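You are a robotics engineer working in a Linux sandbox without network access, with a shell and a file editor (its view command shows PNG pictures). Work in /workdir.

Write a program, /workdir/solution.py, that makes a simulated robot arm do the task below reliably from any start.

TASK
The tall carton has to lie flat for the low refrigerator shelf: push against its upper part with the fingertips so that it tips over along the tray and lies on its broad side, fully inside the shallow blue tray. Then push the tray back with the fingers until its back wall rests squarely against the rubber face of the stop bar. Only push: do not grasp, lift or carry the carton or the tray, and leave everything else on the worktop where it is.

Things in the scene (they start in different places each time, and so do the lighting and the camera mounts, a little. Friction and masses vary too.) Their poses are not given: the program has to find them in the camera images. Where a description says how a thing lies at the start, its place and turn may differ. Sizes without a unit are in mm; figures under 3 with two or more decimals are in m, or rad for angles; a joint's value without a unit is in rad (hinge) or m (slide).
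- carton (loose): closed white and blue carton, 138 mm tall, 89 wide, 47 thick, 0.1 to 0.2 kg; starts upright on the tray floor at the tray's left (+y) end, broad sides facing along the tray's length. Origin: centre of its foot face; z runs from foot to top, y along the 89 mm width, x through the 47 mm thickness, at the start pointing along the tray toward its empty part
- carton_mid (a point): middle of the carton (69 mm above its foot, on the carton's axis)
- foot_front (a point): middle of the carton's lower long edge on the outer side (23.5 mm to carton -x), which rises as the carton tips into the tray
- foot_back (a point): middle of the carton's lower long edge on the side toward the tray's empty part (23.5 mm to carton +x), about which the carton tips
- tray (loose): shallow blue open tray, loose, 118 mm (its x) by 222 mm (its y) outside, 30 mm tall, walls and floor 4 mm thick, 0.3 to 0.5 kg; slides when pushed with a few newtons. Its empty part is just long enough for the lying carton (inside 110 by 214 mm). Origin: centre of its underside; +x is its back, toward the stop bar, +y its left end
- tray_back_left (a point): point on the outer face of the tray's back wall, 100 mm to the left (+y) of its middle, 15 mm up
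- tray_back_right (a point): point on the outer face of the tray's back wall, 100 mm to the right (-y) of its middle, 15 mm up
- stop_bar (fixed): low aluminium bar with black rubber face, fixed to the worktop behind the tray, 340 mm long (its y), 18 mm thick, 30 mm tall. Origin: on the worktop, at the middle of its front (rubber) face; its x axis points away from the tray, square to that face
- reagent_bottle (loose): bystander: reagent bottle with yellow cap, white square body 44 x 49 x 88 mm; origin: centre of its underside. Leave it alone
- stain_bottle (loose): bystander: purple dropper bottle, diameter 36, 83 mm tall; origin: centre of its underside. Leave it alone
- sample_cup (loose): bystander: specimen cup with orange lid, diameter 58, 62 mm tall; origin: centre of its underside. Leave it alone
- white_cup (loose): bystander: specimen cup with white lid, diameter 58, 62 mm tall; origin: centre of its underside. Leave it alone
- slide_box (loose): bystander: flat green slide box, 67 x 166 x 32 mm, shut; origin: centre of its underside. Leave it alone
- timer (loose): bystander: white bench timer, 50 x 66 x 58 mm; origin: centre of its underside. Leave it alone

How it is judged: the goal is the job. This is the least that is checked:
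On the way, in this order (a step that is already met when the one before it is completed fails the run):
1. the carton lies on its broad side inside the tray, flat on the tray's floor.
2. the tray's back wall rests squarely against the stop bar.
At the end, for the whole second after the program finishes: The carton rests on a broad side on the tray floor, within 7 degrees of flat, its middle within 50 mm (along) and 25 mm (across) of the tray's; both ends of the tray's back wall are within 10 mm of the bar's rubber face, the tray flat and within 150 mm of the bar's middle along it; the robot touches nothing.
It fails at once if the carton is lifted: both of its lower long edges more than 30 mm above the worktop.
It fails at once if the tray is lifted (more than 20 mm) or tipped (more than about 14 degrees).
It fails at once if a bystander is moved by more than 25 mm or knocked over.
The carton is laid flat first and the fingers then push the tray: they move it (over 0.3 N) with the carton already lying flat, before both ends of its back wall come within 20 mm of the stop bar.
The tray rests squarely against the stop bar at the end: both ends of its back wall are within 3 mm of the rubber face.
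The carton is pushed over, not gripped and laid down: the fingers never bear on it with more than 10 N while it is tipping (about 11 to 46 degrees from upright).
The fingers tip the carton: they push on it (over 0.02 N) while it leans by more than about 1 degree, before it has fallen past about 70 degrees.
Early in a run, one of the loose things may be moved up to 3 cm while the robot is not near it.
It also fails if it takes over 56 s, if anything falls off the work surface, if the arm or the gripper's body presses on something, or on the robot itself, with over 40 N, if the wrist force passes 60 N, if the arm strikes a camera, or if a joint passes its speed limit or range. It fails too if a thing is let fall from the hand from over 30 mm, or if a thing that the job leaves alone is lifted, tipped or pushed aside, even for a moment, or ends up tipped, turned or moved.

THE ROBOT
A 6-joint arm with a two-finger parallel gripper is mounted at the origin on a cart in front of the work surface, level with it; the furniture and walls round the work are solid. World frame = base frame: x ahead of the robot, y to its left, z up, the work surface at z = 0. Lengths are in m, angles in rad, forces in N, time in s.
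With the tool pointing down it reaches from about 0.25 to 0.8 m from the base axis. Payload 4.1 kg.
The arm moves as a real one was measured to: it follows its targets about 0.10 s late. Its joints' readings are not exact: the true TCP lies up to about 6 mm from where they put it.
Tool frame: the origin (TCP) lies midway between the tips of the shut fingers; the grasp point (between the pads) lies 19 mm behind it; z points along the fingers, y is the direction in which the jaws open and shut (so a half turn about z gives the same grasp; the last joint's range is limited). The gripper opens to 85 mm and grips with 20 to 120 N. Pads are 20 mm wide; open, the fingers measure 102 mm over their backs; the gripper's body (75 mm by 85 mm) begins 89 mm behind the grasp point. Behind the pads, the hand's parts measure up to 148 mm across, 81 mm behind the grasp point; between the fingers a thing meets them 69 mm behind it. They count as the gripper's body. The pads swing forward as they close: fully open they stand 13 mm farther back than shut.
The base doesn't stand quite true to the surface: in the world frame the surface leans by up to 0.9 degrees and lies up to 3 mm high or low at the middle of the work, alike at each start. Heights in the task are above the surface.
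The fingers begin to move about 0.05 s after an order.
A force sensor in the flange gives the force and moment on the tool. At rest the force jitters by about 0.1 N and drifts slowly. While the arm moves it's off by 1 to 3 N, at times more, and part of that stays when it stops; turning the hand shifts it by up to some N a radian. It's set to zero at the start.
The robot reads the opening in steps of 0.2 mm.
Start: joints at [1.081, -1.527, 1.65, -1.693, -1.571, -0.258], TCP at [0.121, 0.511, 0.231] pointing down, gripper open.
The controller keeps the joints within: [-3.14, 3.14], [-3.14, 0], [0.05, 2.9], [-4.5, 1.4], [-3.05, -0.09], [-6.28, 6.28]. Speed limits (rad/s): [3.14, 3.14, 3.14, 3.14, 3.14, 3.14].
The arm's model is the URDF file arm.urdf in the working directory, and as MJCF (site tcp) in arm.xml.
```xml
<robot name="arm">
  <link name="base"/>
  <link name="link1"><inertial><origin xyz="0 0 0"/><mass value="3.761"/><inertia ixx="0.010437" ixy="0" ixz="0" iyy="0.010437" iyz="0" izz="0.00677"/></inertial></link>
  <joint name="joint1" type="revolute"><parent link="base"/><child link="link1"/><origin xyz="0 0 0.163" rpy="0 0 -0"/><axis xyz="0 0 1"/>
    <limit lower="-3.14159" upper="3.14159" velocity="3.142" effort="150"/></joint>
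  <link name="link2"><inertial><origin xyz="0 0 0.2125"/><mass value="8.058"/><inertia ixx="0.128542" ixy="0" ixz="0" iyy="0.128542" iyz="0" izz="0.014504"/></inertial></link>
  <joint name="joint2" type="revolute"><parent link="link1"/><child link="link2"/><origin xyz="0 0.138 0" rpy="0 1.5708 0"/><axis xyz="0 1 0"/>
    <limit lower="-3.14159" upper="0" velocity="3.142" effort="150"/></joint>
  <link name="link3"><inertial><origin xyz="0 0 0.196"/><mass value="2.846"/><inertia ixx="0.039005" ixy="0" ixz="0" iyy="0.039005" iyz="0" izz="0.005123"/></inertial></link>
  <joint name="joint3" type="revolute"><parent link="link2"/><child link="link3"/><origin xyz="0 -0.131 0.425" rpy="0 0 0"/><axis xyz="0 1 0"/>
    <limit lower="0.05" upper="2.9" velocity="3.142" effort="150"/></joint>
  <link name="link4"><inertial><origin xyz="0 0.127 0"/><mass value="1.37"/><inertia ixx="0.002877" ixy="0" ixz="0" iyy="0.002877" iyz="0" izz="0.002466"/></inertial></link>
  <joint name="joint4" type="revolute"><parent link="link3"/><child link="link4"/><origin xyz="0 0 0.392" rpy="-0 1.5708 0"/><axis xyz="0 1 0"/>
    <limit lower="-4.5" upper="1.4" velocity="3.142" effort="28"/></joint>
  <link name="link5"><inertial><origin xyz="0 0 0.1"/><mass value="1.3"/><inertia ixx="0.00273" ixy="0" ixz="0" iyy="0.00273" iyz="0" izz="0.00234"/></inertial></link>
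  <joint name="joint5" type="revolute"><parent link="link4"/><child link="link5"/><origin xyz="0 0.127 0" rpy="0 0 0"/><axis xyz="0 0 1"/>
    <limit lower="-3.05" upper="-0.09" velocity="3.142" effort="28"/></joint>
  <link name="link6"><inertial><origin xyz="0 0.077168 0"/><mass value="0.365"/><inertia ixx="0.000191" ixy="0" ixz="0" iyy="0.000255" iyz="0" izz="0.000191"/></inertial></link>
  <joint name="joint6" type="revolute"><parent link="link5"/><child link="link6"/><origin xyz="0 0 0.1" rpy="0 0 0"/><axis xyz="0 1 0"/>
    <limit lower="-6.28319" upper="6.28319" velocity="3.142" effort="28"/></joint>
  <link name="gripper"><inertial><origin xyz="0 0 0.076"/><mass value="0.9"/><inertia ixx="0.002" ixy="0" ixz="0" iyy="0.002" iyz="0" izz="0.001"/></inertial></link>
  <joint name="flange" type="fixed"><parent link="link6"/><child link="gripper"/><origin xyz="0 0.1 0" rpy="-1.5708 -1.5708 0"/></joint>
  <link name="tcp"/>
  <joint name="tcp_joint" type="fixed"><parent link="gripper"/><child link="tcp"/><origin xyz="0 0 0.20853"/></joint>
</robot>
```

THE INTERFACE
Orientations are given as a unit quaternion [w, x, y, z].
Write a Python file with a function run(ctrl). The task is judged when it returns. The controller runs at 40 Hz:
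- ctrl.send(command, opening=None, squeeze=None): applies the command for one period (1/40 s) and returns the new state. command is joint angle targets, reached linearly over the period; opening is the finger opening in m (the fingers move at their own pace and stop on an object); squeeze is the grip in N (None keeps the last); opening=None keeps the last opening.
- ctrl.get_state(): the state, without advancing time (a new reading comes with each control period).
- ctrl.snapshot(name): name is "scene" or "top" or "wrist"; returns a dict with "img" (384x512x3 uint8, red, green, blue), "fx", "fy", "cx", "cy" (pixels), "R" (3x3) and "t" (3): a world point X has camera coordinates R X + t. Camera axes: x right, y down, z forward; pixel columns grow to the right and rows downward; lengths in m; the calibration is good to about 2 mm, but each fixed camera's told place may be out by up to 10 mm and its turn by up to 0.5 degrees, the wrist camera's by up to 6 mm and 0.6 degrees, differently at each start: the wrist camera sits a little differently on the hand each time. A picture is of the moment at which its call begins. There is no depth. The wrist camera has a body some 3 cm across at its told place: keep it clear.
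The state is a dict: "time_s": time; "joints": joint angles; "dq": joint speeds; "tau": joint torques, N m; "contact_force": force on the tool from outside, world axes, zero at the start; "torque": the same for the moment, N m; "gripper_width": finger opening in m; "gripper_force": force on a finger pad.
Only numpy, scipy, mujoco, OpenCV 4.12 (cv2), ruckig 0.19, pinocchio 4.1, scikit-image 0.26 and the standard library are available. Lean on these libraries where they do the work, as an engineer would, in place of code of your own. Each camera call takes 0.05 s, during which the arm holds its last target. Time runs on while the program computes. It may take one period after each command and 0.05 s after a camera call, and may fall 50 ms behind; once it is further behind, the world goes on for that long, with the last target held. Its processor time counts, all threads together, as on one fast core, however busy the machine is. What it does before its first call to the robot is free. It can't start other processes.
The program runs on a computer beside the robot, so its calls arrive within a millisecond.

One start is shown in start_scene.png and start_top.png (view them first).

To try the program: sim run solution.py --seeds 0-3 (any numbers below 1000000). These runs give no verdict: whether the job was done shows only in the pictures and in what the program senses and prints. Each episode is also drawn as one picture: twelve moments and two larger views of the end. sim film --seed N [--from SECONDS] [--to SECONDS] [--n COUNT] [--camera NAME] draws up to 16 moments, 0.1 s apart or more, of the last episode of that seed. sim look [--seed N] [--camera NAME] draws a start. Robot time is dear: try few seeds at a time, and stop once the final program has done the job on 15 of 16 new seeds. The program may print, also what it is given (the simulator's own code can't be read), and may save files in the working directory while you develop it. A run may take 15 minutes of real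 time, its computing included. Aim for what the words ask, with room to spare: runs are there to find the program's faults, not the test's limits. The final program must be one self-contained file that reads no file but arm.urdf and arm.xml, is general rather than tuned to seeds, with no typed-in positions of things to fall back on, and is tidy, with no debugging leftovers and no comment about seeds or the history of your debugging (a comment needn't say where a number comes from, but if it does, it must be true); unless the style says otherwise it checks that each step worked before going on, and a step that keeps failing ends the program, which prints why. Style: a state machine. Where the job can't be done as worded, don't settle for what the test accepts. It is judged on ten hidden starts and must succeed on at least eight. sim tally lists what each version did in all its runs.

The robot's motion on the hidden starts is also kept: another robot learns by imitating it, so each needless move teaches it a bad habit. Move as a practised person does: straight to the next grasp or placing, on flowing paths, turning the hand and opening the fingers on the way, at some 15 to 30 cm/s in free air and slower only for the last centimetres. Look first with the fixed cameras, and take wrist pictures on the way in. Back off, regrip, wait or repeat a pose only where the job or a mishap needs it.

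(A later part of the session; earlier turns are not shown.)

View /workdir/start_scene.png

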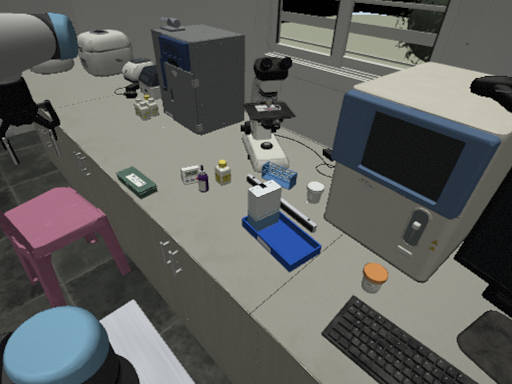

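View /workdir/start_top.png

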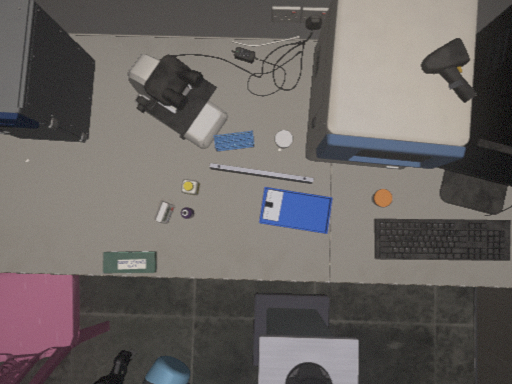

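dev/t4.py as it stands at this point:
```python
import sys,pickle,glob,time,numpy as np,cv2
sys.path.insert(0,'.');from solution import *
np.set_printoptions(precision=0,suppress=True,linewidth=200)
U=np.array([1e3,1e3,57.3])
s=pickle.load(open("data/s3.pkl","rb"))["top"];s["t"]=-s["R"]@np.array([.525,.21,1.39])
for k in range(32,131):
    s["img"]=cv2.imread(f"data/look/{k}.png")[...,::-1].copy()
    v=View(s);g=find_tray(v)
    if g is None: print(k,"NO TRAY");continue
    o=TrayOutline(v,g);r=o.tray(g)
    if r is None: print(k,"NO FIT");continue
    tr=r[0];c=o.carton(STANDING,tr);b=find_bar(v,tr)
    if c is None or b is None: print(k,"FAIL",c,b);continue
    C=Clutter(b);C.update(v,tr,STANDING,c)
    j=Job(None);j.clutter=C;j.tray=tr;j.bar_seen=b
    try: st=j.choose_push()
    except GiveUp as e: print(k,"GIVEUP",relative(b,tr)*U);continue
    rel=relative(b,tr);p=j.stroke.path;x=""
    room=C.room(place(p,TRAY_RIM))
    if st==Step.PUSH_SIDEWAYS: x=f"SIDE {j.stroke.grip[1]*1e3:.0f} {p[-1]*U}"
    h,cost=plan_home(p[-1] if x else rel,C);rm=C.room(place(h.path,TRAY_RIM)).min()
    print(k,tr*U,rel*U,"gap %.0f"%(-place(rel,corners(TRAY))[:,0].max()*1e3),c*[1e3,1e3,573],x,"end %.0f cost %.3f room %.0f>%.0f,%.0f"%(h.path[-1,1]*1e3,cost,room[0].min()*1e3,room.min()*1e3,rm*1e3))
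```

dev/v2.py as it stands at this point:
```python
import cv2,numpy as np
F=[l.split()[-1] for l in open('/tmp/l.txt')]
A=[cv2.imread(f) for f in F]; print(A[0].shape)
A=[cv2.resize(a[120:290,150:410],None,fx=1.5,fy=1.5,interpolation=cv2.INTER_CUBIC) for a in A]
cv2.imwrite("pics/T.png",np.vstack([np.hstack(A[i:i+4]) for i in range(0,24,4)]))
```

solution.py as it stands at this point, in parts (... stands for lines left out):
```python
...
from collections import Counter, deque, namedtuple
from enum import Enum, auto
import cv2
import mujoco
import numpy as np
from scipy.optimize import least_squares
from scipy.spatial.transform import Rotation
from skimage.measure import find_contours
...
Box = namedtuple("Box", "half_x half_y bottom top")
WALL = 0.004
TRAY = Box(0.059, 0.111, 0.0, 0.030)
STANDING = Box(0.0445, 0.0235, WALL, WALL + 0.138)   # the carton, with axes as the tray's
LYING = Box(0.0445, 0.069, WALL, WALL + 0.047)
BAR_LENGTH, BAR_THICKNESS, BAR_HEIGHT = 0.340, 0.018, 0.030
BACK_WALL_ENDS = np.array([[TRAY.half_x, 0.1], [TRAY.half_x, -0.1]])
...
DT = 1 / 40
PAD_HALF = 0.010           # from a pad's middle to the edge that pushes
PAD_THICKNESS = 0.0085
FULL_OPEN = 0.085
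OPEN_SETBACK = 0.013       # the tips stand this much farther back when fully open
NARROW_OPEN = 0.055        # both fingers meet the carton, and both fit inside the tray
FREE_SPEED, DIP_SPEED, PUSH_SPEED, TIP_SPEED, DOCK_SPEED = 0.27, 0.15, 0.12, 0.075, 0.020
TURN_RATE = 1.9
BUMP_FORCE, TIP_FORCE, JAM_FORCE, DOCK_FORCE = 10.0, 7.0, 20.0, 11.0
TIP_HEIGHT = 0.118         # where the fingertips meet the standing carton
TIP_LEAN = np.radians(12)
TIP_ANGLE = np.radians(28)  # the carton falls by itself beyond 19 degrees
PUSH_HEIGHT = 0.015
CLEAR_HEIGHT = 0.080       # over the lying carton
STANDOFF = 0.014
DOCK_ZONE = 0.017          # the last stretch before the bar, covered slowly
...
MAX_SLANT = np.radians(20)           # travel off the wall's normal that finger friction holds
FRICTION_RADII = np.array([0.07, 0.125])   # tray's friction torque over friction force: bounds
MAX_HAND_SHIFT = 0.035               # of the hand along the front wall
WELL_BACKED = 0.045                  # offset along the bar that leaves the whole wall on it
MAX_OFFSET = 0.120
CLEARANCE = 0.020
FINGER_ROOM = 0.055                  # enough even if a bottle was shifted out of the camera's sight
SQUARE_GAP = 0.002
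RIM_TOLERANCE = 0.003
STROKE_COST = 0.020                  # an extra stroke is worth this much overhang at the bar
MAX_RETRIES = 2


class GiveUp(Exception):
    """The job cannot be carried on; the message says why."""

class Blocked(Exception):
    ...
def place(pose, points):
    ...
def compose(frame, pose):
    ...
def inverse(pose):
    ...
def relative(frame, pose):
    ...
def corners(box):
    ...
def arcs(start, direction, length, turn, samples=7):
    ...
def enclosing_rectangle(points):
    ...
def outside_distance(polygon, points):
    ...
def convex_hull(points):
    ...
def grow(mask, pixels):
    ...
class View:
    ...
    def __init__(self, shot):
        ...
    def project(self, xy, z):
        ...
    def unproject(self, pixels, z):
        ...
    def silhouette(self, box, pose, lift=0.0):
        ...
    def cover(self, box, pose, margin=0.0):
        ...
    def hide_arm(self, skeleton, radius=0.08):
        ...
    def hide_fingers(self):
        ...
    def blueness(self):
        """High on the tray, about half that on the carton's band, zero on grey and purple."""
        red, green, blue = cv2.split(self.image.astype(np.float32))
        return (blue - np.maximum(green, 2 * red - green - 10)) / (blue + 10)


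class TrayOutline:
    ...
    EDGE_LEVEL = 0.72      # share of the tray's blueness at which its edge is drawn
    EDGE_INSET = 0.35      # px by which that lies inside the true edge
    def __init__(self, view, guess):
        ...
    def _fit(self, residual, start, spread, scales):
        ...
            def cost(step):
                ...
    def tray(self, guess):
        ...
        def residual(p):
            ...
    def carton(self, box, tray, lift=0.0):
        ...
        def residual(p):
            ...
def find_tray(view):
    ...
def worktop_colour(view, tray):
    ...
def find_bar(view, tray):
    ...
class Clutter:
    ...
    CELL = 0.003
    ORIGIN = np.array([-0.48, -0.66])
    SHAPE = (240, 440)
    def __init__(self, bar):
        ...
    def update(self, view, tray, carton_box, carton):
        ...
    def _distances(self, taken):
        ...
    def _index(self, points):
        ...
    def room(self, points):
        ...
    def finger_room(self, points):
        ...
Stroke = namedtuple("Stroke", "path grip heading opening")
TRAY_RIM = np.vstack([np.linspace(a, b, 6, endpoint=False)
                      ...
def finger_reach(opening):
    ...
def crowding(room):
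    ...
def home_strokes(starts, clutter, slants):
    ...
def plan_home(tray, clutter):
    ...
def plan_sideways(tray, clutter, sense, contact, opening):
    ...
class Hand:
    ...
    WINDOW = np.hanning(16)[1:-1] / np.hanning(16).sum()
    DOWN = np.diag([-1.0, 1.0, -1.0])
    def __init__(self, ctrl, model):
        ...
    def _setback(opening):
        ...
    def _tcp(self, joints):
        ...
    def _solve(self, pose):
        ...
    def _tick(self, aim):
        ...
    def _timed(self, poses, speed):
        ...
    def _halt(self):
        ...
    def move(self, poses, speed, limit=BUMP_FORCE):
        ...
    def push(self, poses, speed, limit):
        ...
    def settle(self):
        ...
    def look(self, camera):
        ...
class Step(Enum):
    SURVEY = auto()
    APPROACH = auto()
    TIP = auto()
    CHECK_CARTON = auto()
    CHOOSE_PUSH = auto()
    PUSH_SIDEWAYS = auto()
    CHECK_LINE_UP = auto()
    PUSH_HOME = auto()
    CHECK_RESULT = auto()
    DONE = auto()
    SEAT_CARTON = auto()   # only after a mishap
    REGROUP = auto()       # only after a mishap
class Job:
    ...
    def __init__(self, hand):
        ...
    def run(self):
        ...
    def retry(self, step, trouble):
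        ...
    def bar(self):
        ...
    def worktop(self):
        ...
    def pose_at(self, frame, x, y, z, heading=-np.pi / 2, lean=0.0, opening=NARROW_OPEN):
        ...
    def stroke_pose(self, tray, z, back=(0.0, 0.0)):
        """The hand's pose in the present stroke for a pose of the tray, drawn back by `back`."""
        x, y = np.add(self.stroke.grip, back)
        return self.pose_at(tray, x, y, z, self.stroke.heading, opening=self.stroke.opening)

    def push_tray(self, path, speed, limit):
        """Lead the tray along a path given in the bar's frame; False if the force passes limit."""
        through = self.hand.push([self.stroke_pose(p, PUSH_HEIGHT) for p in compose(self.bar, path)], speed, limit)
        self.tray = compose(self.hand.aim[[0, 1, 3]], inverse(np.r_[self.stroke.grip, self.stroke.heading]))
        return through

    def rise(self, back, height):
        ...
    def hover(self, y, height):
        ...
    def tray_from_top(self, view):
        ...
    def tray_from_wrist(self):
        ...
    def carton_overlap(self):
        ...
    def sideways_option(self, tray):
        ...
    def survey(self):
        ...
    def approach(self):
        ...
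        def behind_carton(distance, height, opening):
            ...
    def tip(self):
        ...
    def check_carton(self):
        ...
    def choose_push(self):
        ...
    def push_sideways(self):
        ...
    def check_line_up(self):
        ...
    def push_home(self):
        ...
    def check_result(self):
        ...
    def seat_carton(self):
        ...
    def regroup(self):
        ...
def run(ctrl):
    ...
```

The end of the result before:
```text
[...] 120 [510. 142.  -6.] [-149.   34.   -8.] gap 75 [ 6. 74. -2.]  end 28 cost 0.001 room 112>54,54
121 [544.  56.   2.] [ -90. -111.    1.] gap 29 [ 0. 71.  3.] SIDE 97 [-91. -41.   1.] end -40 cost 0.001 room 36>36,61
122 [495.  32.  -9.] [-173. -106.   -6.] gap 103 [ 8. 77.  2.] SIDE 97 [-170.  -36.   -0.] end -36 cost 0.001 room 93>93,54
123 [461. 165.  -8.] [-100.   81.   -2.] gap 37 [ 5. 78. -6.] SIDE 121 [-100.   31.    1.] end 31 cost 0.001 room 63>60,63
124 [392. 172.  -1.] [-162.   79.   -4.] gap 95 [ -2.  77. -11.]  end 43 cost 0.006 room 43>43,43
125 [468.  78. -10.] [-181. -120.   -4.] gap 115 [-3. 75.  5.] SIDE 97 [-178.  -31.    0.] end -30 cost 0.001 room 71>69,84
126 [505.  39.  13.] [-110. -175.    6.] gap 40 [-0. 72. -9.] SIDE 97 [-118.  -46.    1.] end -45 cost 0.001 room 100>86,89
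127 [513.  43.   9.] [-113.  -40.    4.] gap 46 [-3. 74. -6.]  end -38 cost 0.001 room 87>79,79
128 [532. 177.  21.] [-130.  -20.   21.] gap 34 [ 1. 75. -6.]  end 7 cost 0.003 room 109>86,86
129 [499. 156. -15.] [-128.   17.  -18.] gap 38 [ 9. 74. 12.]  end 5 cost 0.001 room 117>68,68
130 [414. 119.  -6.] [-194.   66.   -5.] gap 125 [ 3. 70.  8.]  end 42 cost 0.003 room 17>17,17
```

```bash
cd /workdir; sed -i 's/^STROKE_COST = 0.020 /STROKE_COST = 0.030 /' solution.py; cat > dev/t5.py <<'E'
exec(open('dev/t4.py').read().split("for k in")[0])
s["img"]=cv2.imread(f"data/look/51.png")[...,::-1].copy();v=View(s);g=find_tray(v);o=TrayOutline(v,g);print(g*U,len(o.points))
im=cv2.resize(s["img"],None,fx=5,fy=5,interpolation=cv2.INTER_NEAREST)[...,::-1].copy()
for p in o.points: cv2.circle(im,tuple(int(a) for a in p*5+2),1,(0,0,255),-1)
cv2.imwrite("pics/T.png",im[600:1400,900:2000])
E
python3 dev/t5.py
```

View /workdir/pics/T.png

```text
[460. 207.  20.] 0
```

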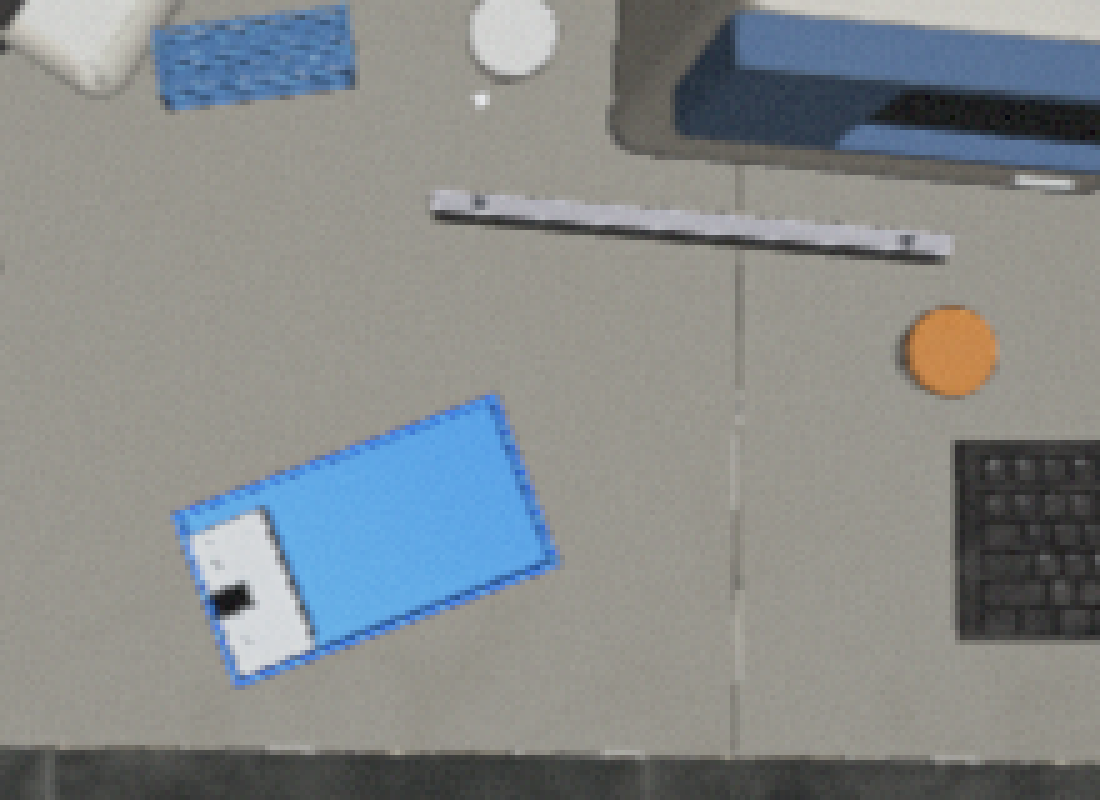

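```bash
cd /workdir; python3 - <<'E'
s=open('solution.py').read()
a='''        return (blue - np.maximum(green, 2 * red - green - 10)) / (blue + 10)
'''
assert a in s
s=s.replace(a,'''        blueness = (blue - np.maximum(green, 2 * red - green - 10)) / (blue + 10)
        # strong light clips the tray's blue channel; it is then known by how little red it has
        clipped = (blue > 210) & (red < 0.48 * blue)
        return np.where(clipped, np.maximum(blueness, 0.42), blueness)
''')
open('solution.py','w').write(s)
E
python3 dev/t4.py | grep -e NO -e FAIL -e GIVE -e '^51 '; python3 dev/t4.py | grep -c SIDE;  for s in 51 59 80 42; do sim run dev/h.py --seeds $s; done
```

```text
51 [460. 207.  20.] [-214.  193.   25.] gap 113 [-1. 76.  5.] SIDE 121 [-163.   53.   -0.] end 42 cost 0.002 room 40>40,57
42
seed 51: ran (11.39 s, 0.07 s of it while the program computed)
  peaks (forces smoothed over 0.04 s; joint_speed as a share of its limit): {'wrist_N': 15.67, 'joint_speed': 0.71}
  printed:
     0.00 survey F0 rel [-213.3  194.4   25.1] carton [-0.8 75.3  0.7]
     1.45 approach F4 off [-0.2 -1.6  0.8] lift -0.6 carton [-1.2 75.   0.8]
     3.23 tip F4 
     3.23 check_carton F0 rel [-211.2  191.7   24.8] lift -1.0 carton [  1.  -17.1   1.1] ov [ -8.2 -20. ]
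     3.23 choose_push F0 PUSH_SIDEWAYS to [-161.8   51.4   -1. ] grip [  0. 121.]
     5.99 push_sideways F4 rel [-161.8   51.4   -1. ]
     6.49 check_line_up F2 
    10.04 push_home F20 plan [-165.6   59.7   -0.4]->[-64.   45.1   0. ] grip 8 stop [-56.9  45.1   0. ]
    done: the carton lies in the tray; the back wall is 0.9 and -0.2 mm from the bar, 50 mm off its middle
    10.04 check_result F0 carton [ -3.7 -17.7   1.4]
    tag 179854
seed 51 drawn, picture: /workdir/pics/film_30_51.png
1 run
seed 59: ran (8.8 s)
  peaks (forces smoothed over 0.04 s; joint_speed as a share of its limit): {'wrist_N': 18.16, 'joint_speed': 0.7}
  printed:
     0.00 survey F0 rel [-135.4   87.6   29.3] carton [-5.8 78.4  0.9]
     1.70 approach F5 off [ 3.  10.6  0.5] lift 0.5 carton [-5.7 78.4  0.9]
     3.42 tip F5 
     3.42 check_carton F0 rel [-135.1   87.7   29.3] lift 2.3 carton [ -3.7 -15.3   0.8] ov [ -5.9 -22.1]
     3.42 choose_push F0 PUSH_HOME to [-64.   81.1   0. ] grip [-69.  35.]
     7.45 push_home F26 plan [-135.1   87.7   29.3]->[-64.   81.1   0. ] grip 35 stop [-58.5  81.2   0. ]
    done: the carton lies in the tray; the back wall is -0.0 and -0.4 mm from the bar, 80 mm off its middle
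     7.45 check_result F0 carton [ -6.5 -15.3   1.6]
    tag 188649
seed 59 drawn, picture: /workdir/pics/film_31_59.png
1 run
seed 80: ran (9.3 s)
  peaks (forces smoothed over 0.04 s; joint_speed as a share of its limit): {'wrist_N': 17.18, 'joint_speed': 0.71}
  printed:
     0.00 survey F0 rel [-138.5   -4.3   29.6] carton [ 3.7 73.8 -0.7]
     1.65 approach F3 off [-0.4 -5.8 -0.3] lift 1.0 carton [ 3.6 73.7 -0.7]
     3.45 tip F3 
     3.45 check_carton F0 rel [-138.3   -3.    29.9] lift 4.4 carton [  1.4 -18.9  -1.1] ov [ -7.8 -18.2]
     3.45 choose_push F0 PUSH_HOME to [-64.   45.1   0. ] grip [-69.  35.]
     7.95 push_home F21 plan [-138.3   -3.    29.9]->[-64.   45.1   0. ] grip 35 stop [-56.9  45.1   0. ]
    done: the carton lies in the tray; the back wall is -0.1 and 0.2 mm from the bar, 39 mm off its middle
     7.95 check_result F0 carton [ -1.6 -19.7   0.2]
    tag 191188
seed 80 drawn, picture: /workdir/pics/film_32_80.png
1 run
seed 42: ran (10.67 s)
  peaks (forces smoothed over 0.04 s; joint_speed as a share of its limit): {'wrist_N': 18.91, 'joint_speed': 0.71}
  printed:
     0.00 survey F0 rel [-97.8 120.2  -6.6] carton [-3.5 76.6  1. ]
     2.20 approach F4 off [-1.   7.9  0.6] lift 0.7 carton [-3.6 76.7  1.4]
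     3.92 tip F3 
     3.92 check_carton F0 rel [-97.7 119.2  -6.6] lift 2.6 carton [ -1.8 -18.6   1.7] ov [ -6.7 -18.1]
     3.92 choose_push F0 PUSH_SIDEWAYS to [-102.1   29.4    1.1] grip [  0. 121.]
     6.00 push_sideways F7 rel [-102.1   29.4    1.1]
     6.50 check_line_up F3 
     9.32 push_home F24 plan [-100.9   35.9    0.9]->[-64.   36.2   0. ] grip 4 stop [-60.5  36.2   0. ]
    done: the carton lies in the tray; the back wall is 0.5 and 0.0 mm from the bar, 38 mm off its middle
     9.32 check_result F0 carton [ -6.  -17.    1.6]
    tag 174744
seed 42 drawn, picture: /workdir/pics/film_33_42.png
1 run
```

```bash
cd /workdir; sed -n 1,70p solution.py; sed -n '/^# =* planning/,/^# =* the arm/p' solution.py; python3 -m pyflakes solution.py 2>&1 | head; awk 'length>120' solution.py; wc -l solution.py
```

```text
"""Tip a carton over inside its tray, then push the tray squarely against the stop bar.

A state machine (see Job). The top camera finds the tray, the carton, the bar and the clutter;
the wrist camera, on the way in, places the tray in the arm's own frame. The tray is pushed
with two spread fingertips, which makes it follow the hand, and the force sensor ends the push.

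A planar pose is (x, y, yaw). A hand pose is (x, y, z, heading, lean, opening): the point midway
between the fingertips, the direction in which the fingers push (square to the jaws' travel),
how far the tips lead the wrist, and the gap between the pads.
"""
from collections import Counter, deque, namedtuple
from enum import Enum, auto

import cv2
import mujoco
import numpy as np
from scipy.optimize import least_squares
from scipy.spatial.transform import Rotation
from skimage.measure import find_contours

# ---------------------------------------------------------------- things (m)
Box = namedtuple("Box", "half_x half_y bottom top")
WALL = 0.004
TRAY = Box(0.059, 0.111, 0.0, 0.030)
STANDING = Box(0.0445, 0.0235, WALL, WALL + 0.138)   # the carton, with axes as the tray's
LYING = Box(0.0445, 0.069, WALL, WALL + 0.047)
BAR_LENGTH, BAR_THICKNESS, BAR_HEIGHT = 0.340, 0.018, 0.030
BACK_WALL_ENDS = np.array([[TRAY.half_x, 0.1], [TRAY.half_x, -0.1]])

# ---------------------------------------------------------------- hand
DT = 1 / 40
PAD_HALF = 0.010           # from a pad's middle to the edge that pushes
PAD_THICKNESS = 0.0085
FULL_OPEN = 0.085
OPEN_SETBACK = 0.013       # the tips stand this much farther back when fully open
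NARROW_OPEN = 0.055        # both fingers meet the carton, and both fit inside the tray

FREE_SPEED, DIP_SPEED, PUSH_SPEED, TIP_SPEED, DOCK_SPEED = 0.27, 0.15, 0.12, 0.075, 0.020
TURN_RATE = 1.9
BUMP_FORCE, TIP_FORCE, JAM_FORCE, DOCK_FORCE = 10.0, 7.0, 20.0, 11.0

TIP_HEIGHT = 0.118         # where the fingertips meet the standing carton
TIP_LEAN = np.radians(12)
TIP_ANGLE = np.radians(28)  # the carton falls by itself beyond 19 degrees
PUSH_HEIGHT = 0.015
CLEAR_HEIGHT = 0.080       # over the lying carton
STANDOFF = 0.014
DOCK_ZONE = 0.017          # the last stretch before the bar, covered slowly

# ---------------------------------------------------------------- pushing
MAX_SLANT = np.radians(20)           # travel off the wall's normal that finger friction holds
FRICTION_RADII = np.array([0.07, 0.125])   # tray's friction torque over friction force: bounds
MAX_HAND_SHIFT = 0.035               # of the hand along the front wall
WELL_BACKED = 0.045                  # offset along the bar that leaves the whole wall on it
MAX_OFFSET = 0.120
CLEARANCE = 0.020
FINGER_ROOM = 0.055                  # enough even if a bottle was shifted out of the camera's sight
SQUARE_GAP = 0.002
RIM_TOLERANCE = 0.003
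STROKE_COST = 0.030                  # an extra stroke is worth this much overhang at the bar
MAX_RETRIES = 2


class GiveUp(Exception):
    """The job cannot be carried on; the message says why."""


class Blocked(Exception):
    """The hand met an unexpected force and has stopped."""

# ================================================================ planning, in the bar's frame
# A stroke is the tray's path and the place of the fingers in the tray's frame, which they keep.
Stroke = namedtuple("Stroke", "path grip heading opening")
TRAY_RIM = np.vstack([np.linspace(a, b, 6, endpoint=False)
                      for a, b in zip(corners(TRAY), np.roll(corners(TRAY), -1, 0))])


def finger_reach(opening):
    """How far from the hand's middle the two fingers bear."""
    return (opening + PAD_THICKNESS) / 2


def crowding(room):
    """How far each path, given its rim's room (n, samples, points), eats into the clearance."""
    return (np.minimum(CLEARANCE, room[:, :1]) - room).max((1, 2)).clip(0)


def home_strokes(starts, clutter, slants):
    """For each start, the best push on the front wall that arrives square: costs, paths, shifts."""
    count = len(starts)
    starts, slant = np.repeat(starts, len(slants), 0), np.tile(slants, count)
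    turn = -starts[:, 2]
    advance = np.maximum(-TRAY.half_x - 0.005 - starts[:, 0], 0.002)
    length = advance / (np.cos(slant - turn / 2) * np.sinc(turn / (2 * np.pi)))
    paths = arcs(starts, slant, length, turn)
    # where along the wall the fingers' force must act for the tray to follow
    lever = -TRAY.half_x * np.tan(slant)[:, None] - (turn / length / np.cos(slant))[:, None] * FRICTION_RADII ** 2
    shift = lever.mean(1).clip(-MAX_HAND_SHIFT, MAX_HAND_SHIFT)
    # the turn that the fingers cannot give in time is left for the bar to finish
    excess = np.abs(lever - shift[:, None]).max(1) - 0.8 * finger_reach(FULL_OPEN)
    unturned = excess.clip(0) * length / FRICTION_RADII[1] ** 2
    offset = np.abs(paths[:, -1, 1])
    past_bar = place(starts, corners(TRAY))[..., 0].max(1) > 0.003
    cost = ((offset - WELL_BACKED).clip(0) + 0.12 * unturned + 0.015 * np.abs(slant) + 0.02 * offset
            + 6 * crowding(clutter.room(place(paths[:, ::2], TRAY_RIM))) + past_bar + (offset > MAX_OFFSET))
    best = cost.reshape(count, -1).argmin(1) + np.arange(count) * len(slants)
    return cost[best], paths[best], shift[best]


def plan_home(tray, clutter):
    """The push to the bar and its cost; a cost of 1 or more means that it cannot do the job."""
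    cost, path, shift = (a[0] for a in home_strokes(tray[None], clutter, np.linspace(-1, 1, 21) * MAX_SLANT))
    return Stroke(path, (-TRAY.half_x - PAD_HALF, shift), 0.0, FULL_OPEN), cost


def plan_sideways(tray, clutter, sense, contact, opening):
    """The best push along the tray (sense +1: leftward), bearing at y = contact; cost to the bar."""
    length, slant, bend = (a.ravel() for a in np.meshgrid(
        np.arange(0.03, abs(tray[1]) + 0.05, 0.02), np.linspace(-1, 1, 5) * 0.75 * MAX_SLANT, np.linspace(-3, 3, 9)))
    lever = (bend[:, None] * FRICTION_RADII ** 2 + contact * np.sin(slant)[:, None]) / np.cos(slant)[:, None]
    follows = np.abs(lever).max(1) < 0.75 * finger_reach(opening)
    length, slant, bend = length[follows], slant[follows], bend[follows]
    paths = arcs(tray, sense * (np.pi / 2 - slant), length, bend * length)
    rim = place(paths, TRAY_RIM)
    from_bar = np.hypot((-rim[..., 0]).clip(0), (np.abs(rim[..., 1]) - BAR_LENGTH / 2).clip(0))
    retreat = (tray[0] - paths[:, -1, 0]).clip(0)
    cost = (STROKE_COST + 0.06 * (length + retreat) + 0.01 * np.abs(slant) + 0.03 * np.abs(paths[:, -1, 2])
            + 6 * crowding(np.minimum(clutter.room(rim), from_bar - 0.010))
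            + home_strokes(paths[:, -1], clutter, np.linspace(-1, 1, 5) * 0.5 * MAX_SLANT)[0])
    best = cost.argmin()
    return Stroke(paths[best], (0.0, contact - sense * PAD_HALF), -np.pi / 2, opening), cost[best]


# ================================================================ the arm
798 solution.py
```

```bash
cd /workdir; python3 - <<'E'
s=open('solution.py').read()
s=s.replace('"path grip heading opening"','"path fingers heading opening"').replace("stroke.grip","stroke.fingers")
a=s.index("FREE_SPEED, DIP_SPEED");b=s.index("\n\nclass GiveUp")
s=s[:a]+'''FREE_SPEED, DIP_SPEED, PUSH_SPEED, TIP_SPEED, DOCK_SPEED = 0.27, 0.15, 0.12, 0.075, 0.020   # m/s
TURN_RATE = 1.9                                                                             # rad/s
BUMP_FORCE, TIP_FORCE, JAM_FORCE, DOCK_FORCE = 10.0, 7.0, 20.0, 11.0                        # N

TIP_HEIGHT = 0.118           # where the fingertips meet the standing carton
TIP_LEAN = np.radians(12)
TIP_ANGLE = np.radians(28)   # the carton falls by itself beyond 19 degrees
PUSH_HEIGHT = 0.015          # halfway up the tray's wall
CLEAR_HEIGHT = 0.080         # over the lying carton
STANDOFF = 0.014             # between the fingers and a wall as they dip beside it
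DOCK_ZONE = 0.017            # the last stretch before the bar, covered slowly

# ---------------------------------------------------------------- pushing and checking
MAX_SLANT = np.radians(20)                 # travel off the wall's normal that finger friction holds
FRICTION_RADII = np.array([0.07, 0.125])   # bounds on the tray's friction torque over friction force
MAX_HAND_SHIFT = 0.035       # of the hand along the front wall
WELL_BACKED = 0.045          # offset along the bar that leaves the whole back wall on it
MAX_OFFSET = 0.120           # largest offset along the bar that is accepted
STROKE_COST = 0.030          # an extra stroke is worth this much more offset
CLEARANCE = 0.020            # kept between the moving tray and other things
FINGER_ROOM = 0.055          # enough even if a bottle was shifted out of the camera's sight
RIM_TOLERANCE = 0.003        # a carton that overlaps a wall by more than this rests on the rim
SQUARE_GAP = 0.002           # largest gap to the bar that is accepted
MAX_RETRIES = 2
'''+s[b:]
open('solution.py','w').write(s)
E
sed -i 's/stroke.grip/stroke.fingers/g' dev/*.py; awk 'length>120' solution.py; sim run solution.py --seeds 1000-1007
```

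```text
seed 1000: ran (10.62 s)
  peaks (forces smoothed over 0.04 s; joint_speed as a share of its limit): {'wrist_N': 16.8, 'joint_speed': 0.67}
  printed:
    done: the carton lies in the tray; the back wall is 0.1 and 0.1 mm from the bar, 11 mm off its middle
seed 1001: ran (8.87 s)
  peaks (forces smoothed over 0.04 s; joint_speed as a share of its limit): {'wrist_N': 22.11, 'joint_speed': 0.73}
  printed:
    done: the carton lies in the tray; the back wall is 0.5 and -0.7 mm from the bar, 46 mm off its middle
seed 1002: ran (9.6 s)
  peaks (forces smoothed over 0.04 s; joint_speed as a share of its limit): {'wrist_N': 10.38, 'joint_speed': 0.68}
  printed:
    done: the carton lies in the tray; the back wall is 0.5 and 0.1 mm from the bar, 51 mm off its middle
seed 1003: ran (10.92 s)
  peaks (forces smoothed over 0.04 s; joint_speed as a share of its limit): {'wrist_N': 23.0, 'joint_speed': 0.74}
  printed:
    done: the carton lies in the tray; the back wall is -0.3 and -0.8 mm from the bar, 46 mm off its middle
seed 1004: ran (8.82 s, 0.05 s of it while the program computed)
  peaks (forces smoothed over 0.04 s; joint_speed as a share of its limit): {'wrist_N': 20.07, 'joint_speed': 0.68}
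  printed:
    done: the carton lies in the tray; the back wall is -0.0 and 0.3 mm from the bar, 60 mm off its middle
seed 1005: ran (11.13 s, 0.13 s of it while the program computed)
  peaks (forces smoothed over 0.04 s; joint_speed as a share of its limit): {'wrist_N': 22.39, 'joint_speed': 0.64}
  printed:
    done: the carton lies in the tray; the back wall is -1.0 and -0.6 mm from the bar, 46 mm off its middle
seed 1006: ran (9.45 s, 0.1 s of it while the program computed)
  peaks (forces smoothed over 0.04 s; joint_speed as a share of its limit): {'wrist_N': 17.4, 'joint_speed': 0.71}
  printed:
    done: the carton lies in the tray; the back wall is 0.4 and -0.2 mm from the bar, 2 mm off its middle
seed 1007: ran (9.05 s)
  peaks (forces smoothed over 0.04 s; joint_speed as a share of its limit): {'wrist_N': 18.25, 'joint_speed': 0.66}
  printed:
    done: the carton lies in the tray; the back wall is -0.9 and 0.4 mm from the bar, 8 mm off its middle
seed 1000 drawn, picture: /workdir/pics/film_41_1000.png
seed 1001 drawn, picture: /workdir/pics/film_41_1001.png
seed 1002 drawn, picture: /workdir/pics/film_41_1002.png
seed 1003 drawn, picture: /workdir/pics/film_41_1003.png
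seed 1004 drawn, picture: /workdir/pics/film_41_1004.png
seed 1005 drawn, picture: /workdir/pics/film_41_1005.png
seed 1006 drawn, picture: /workdir/pics/film_41_1006.png
seed 1007 drawn, picture: /workdir/pics/film_41_1007.png
8 run
```

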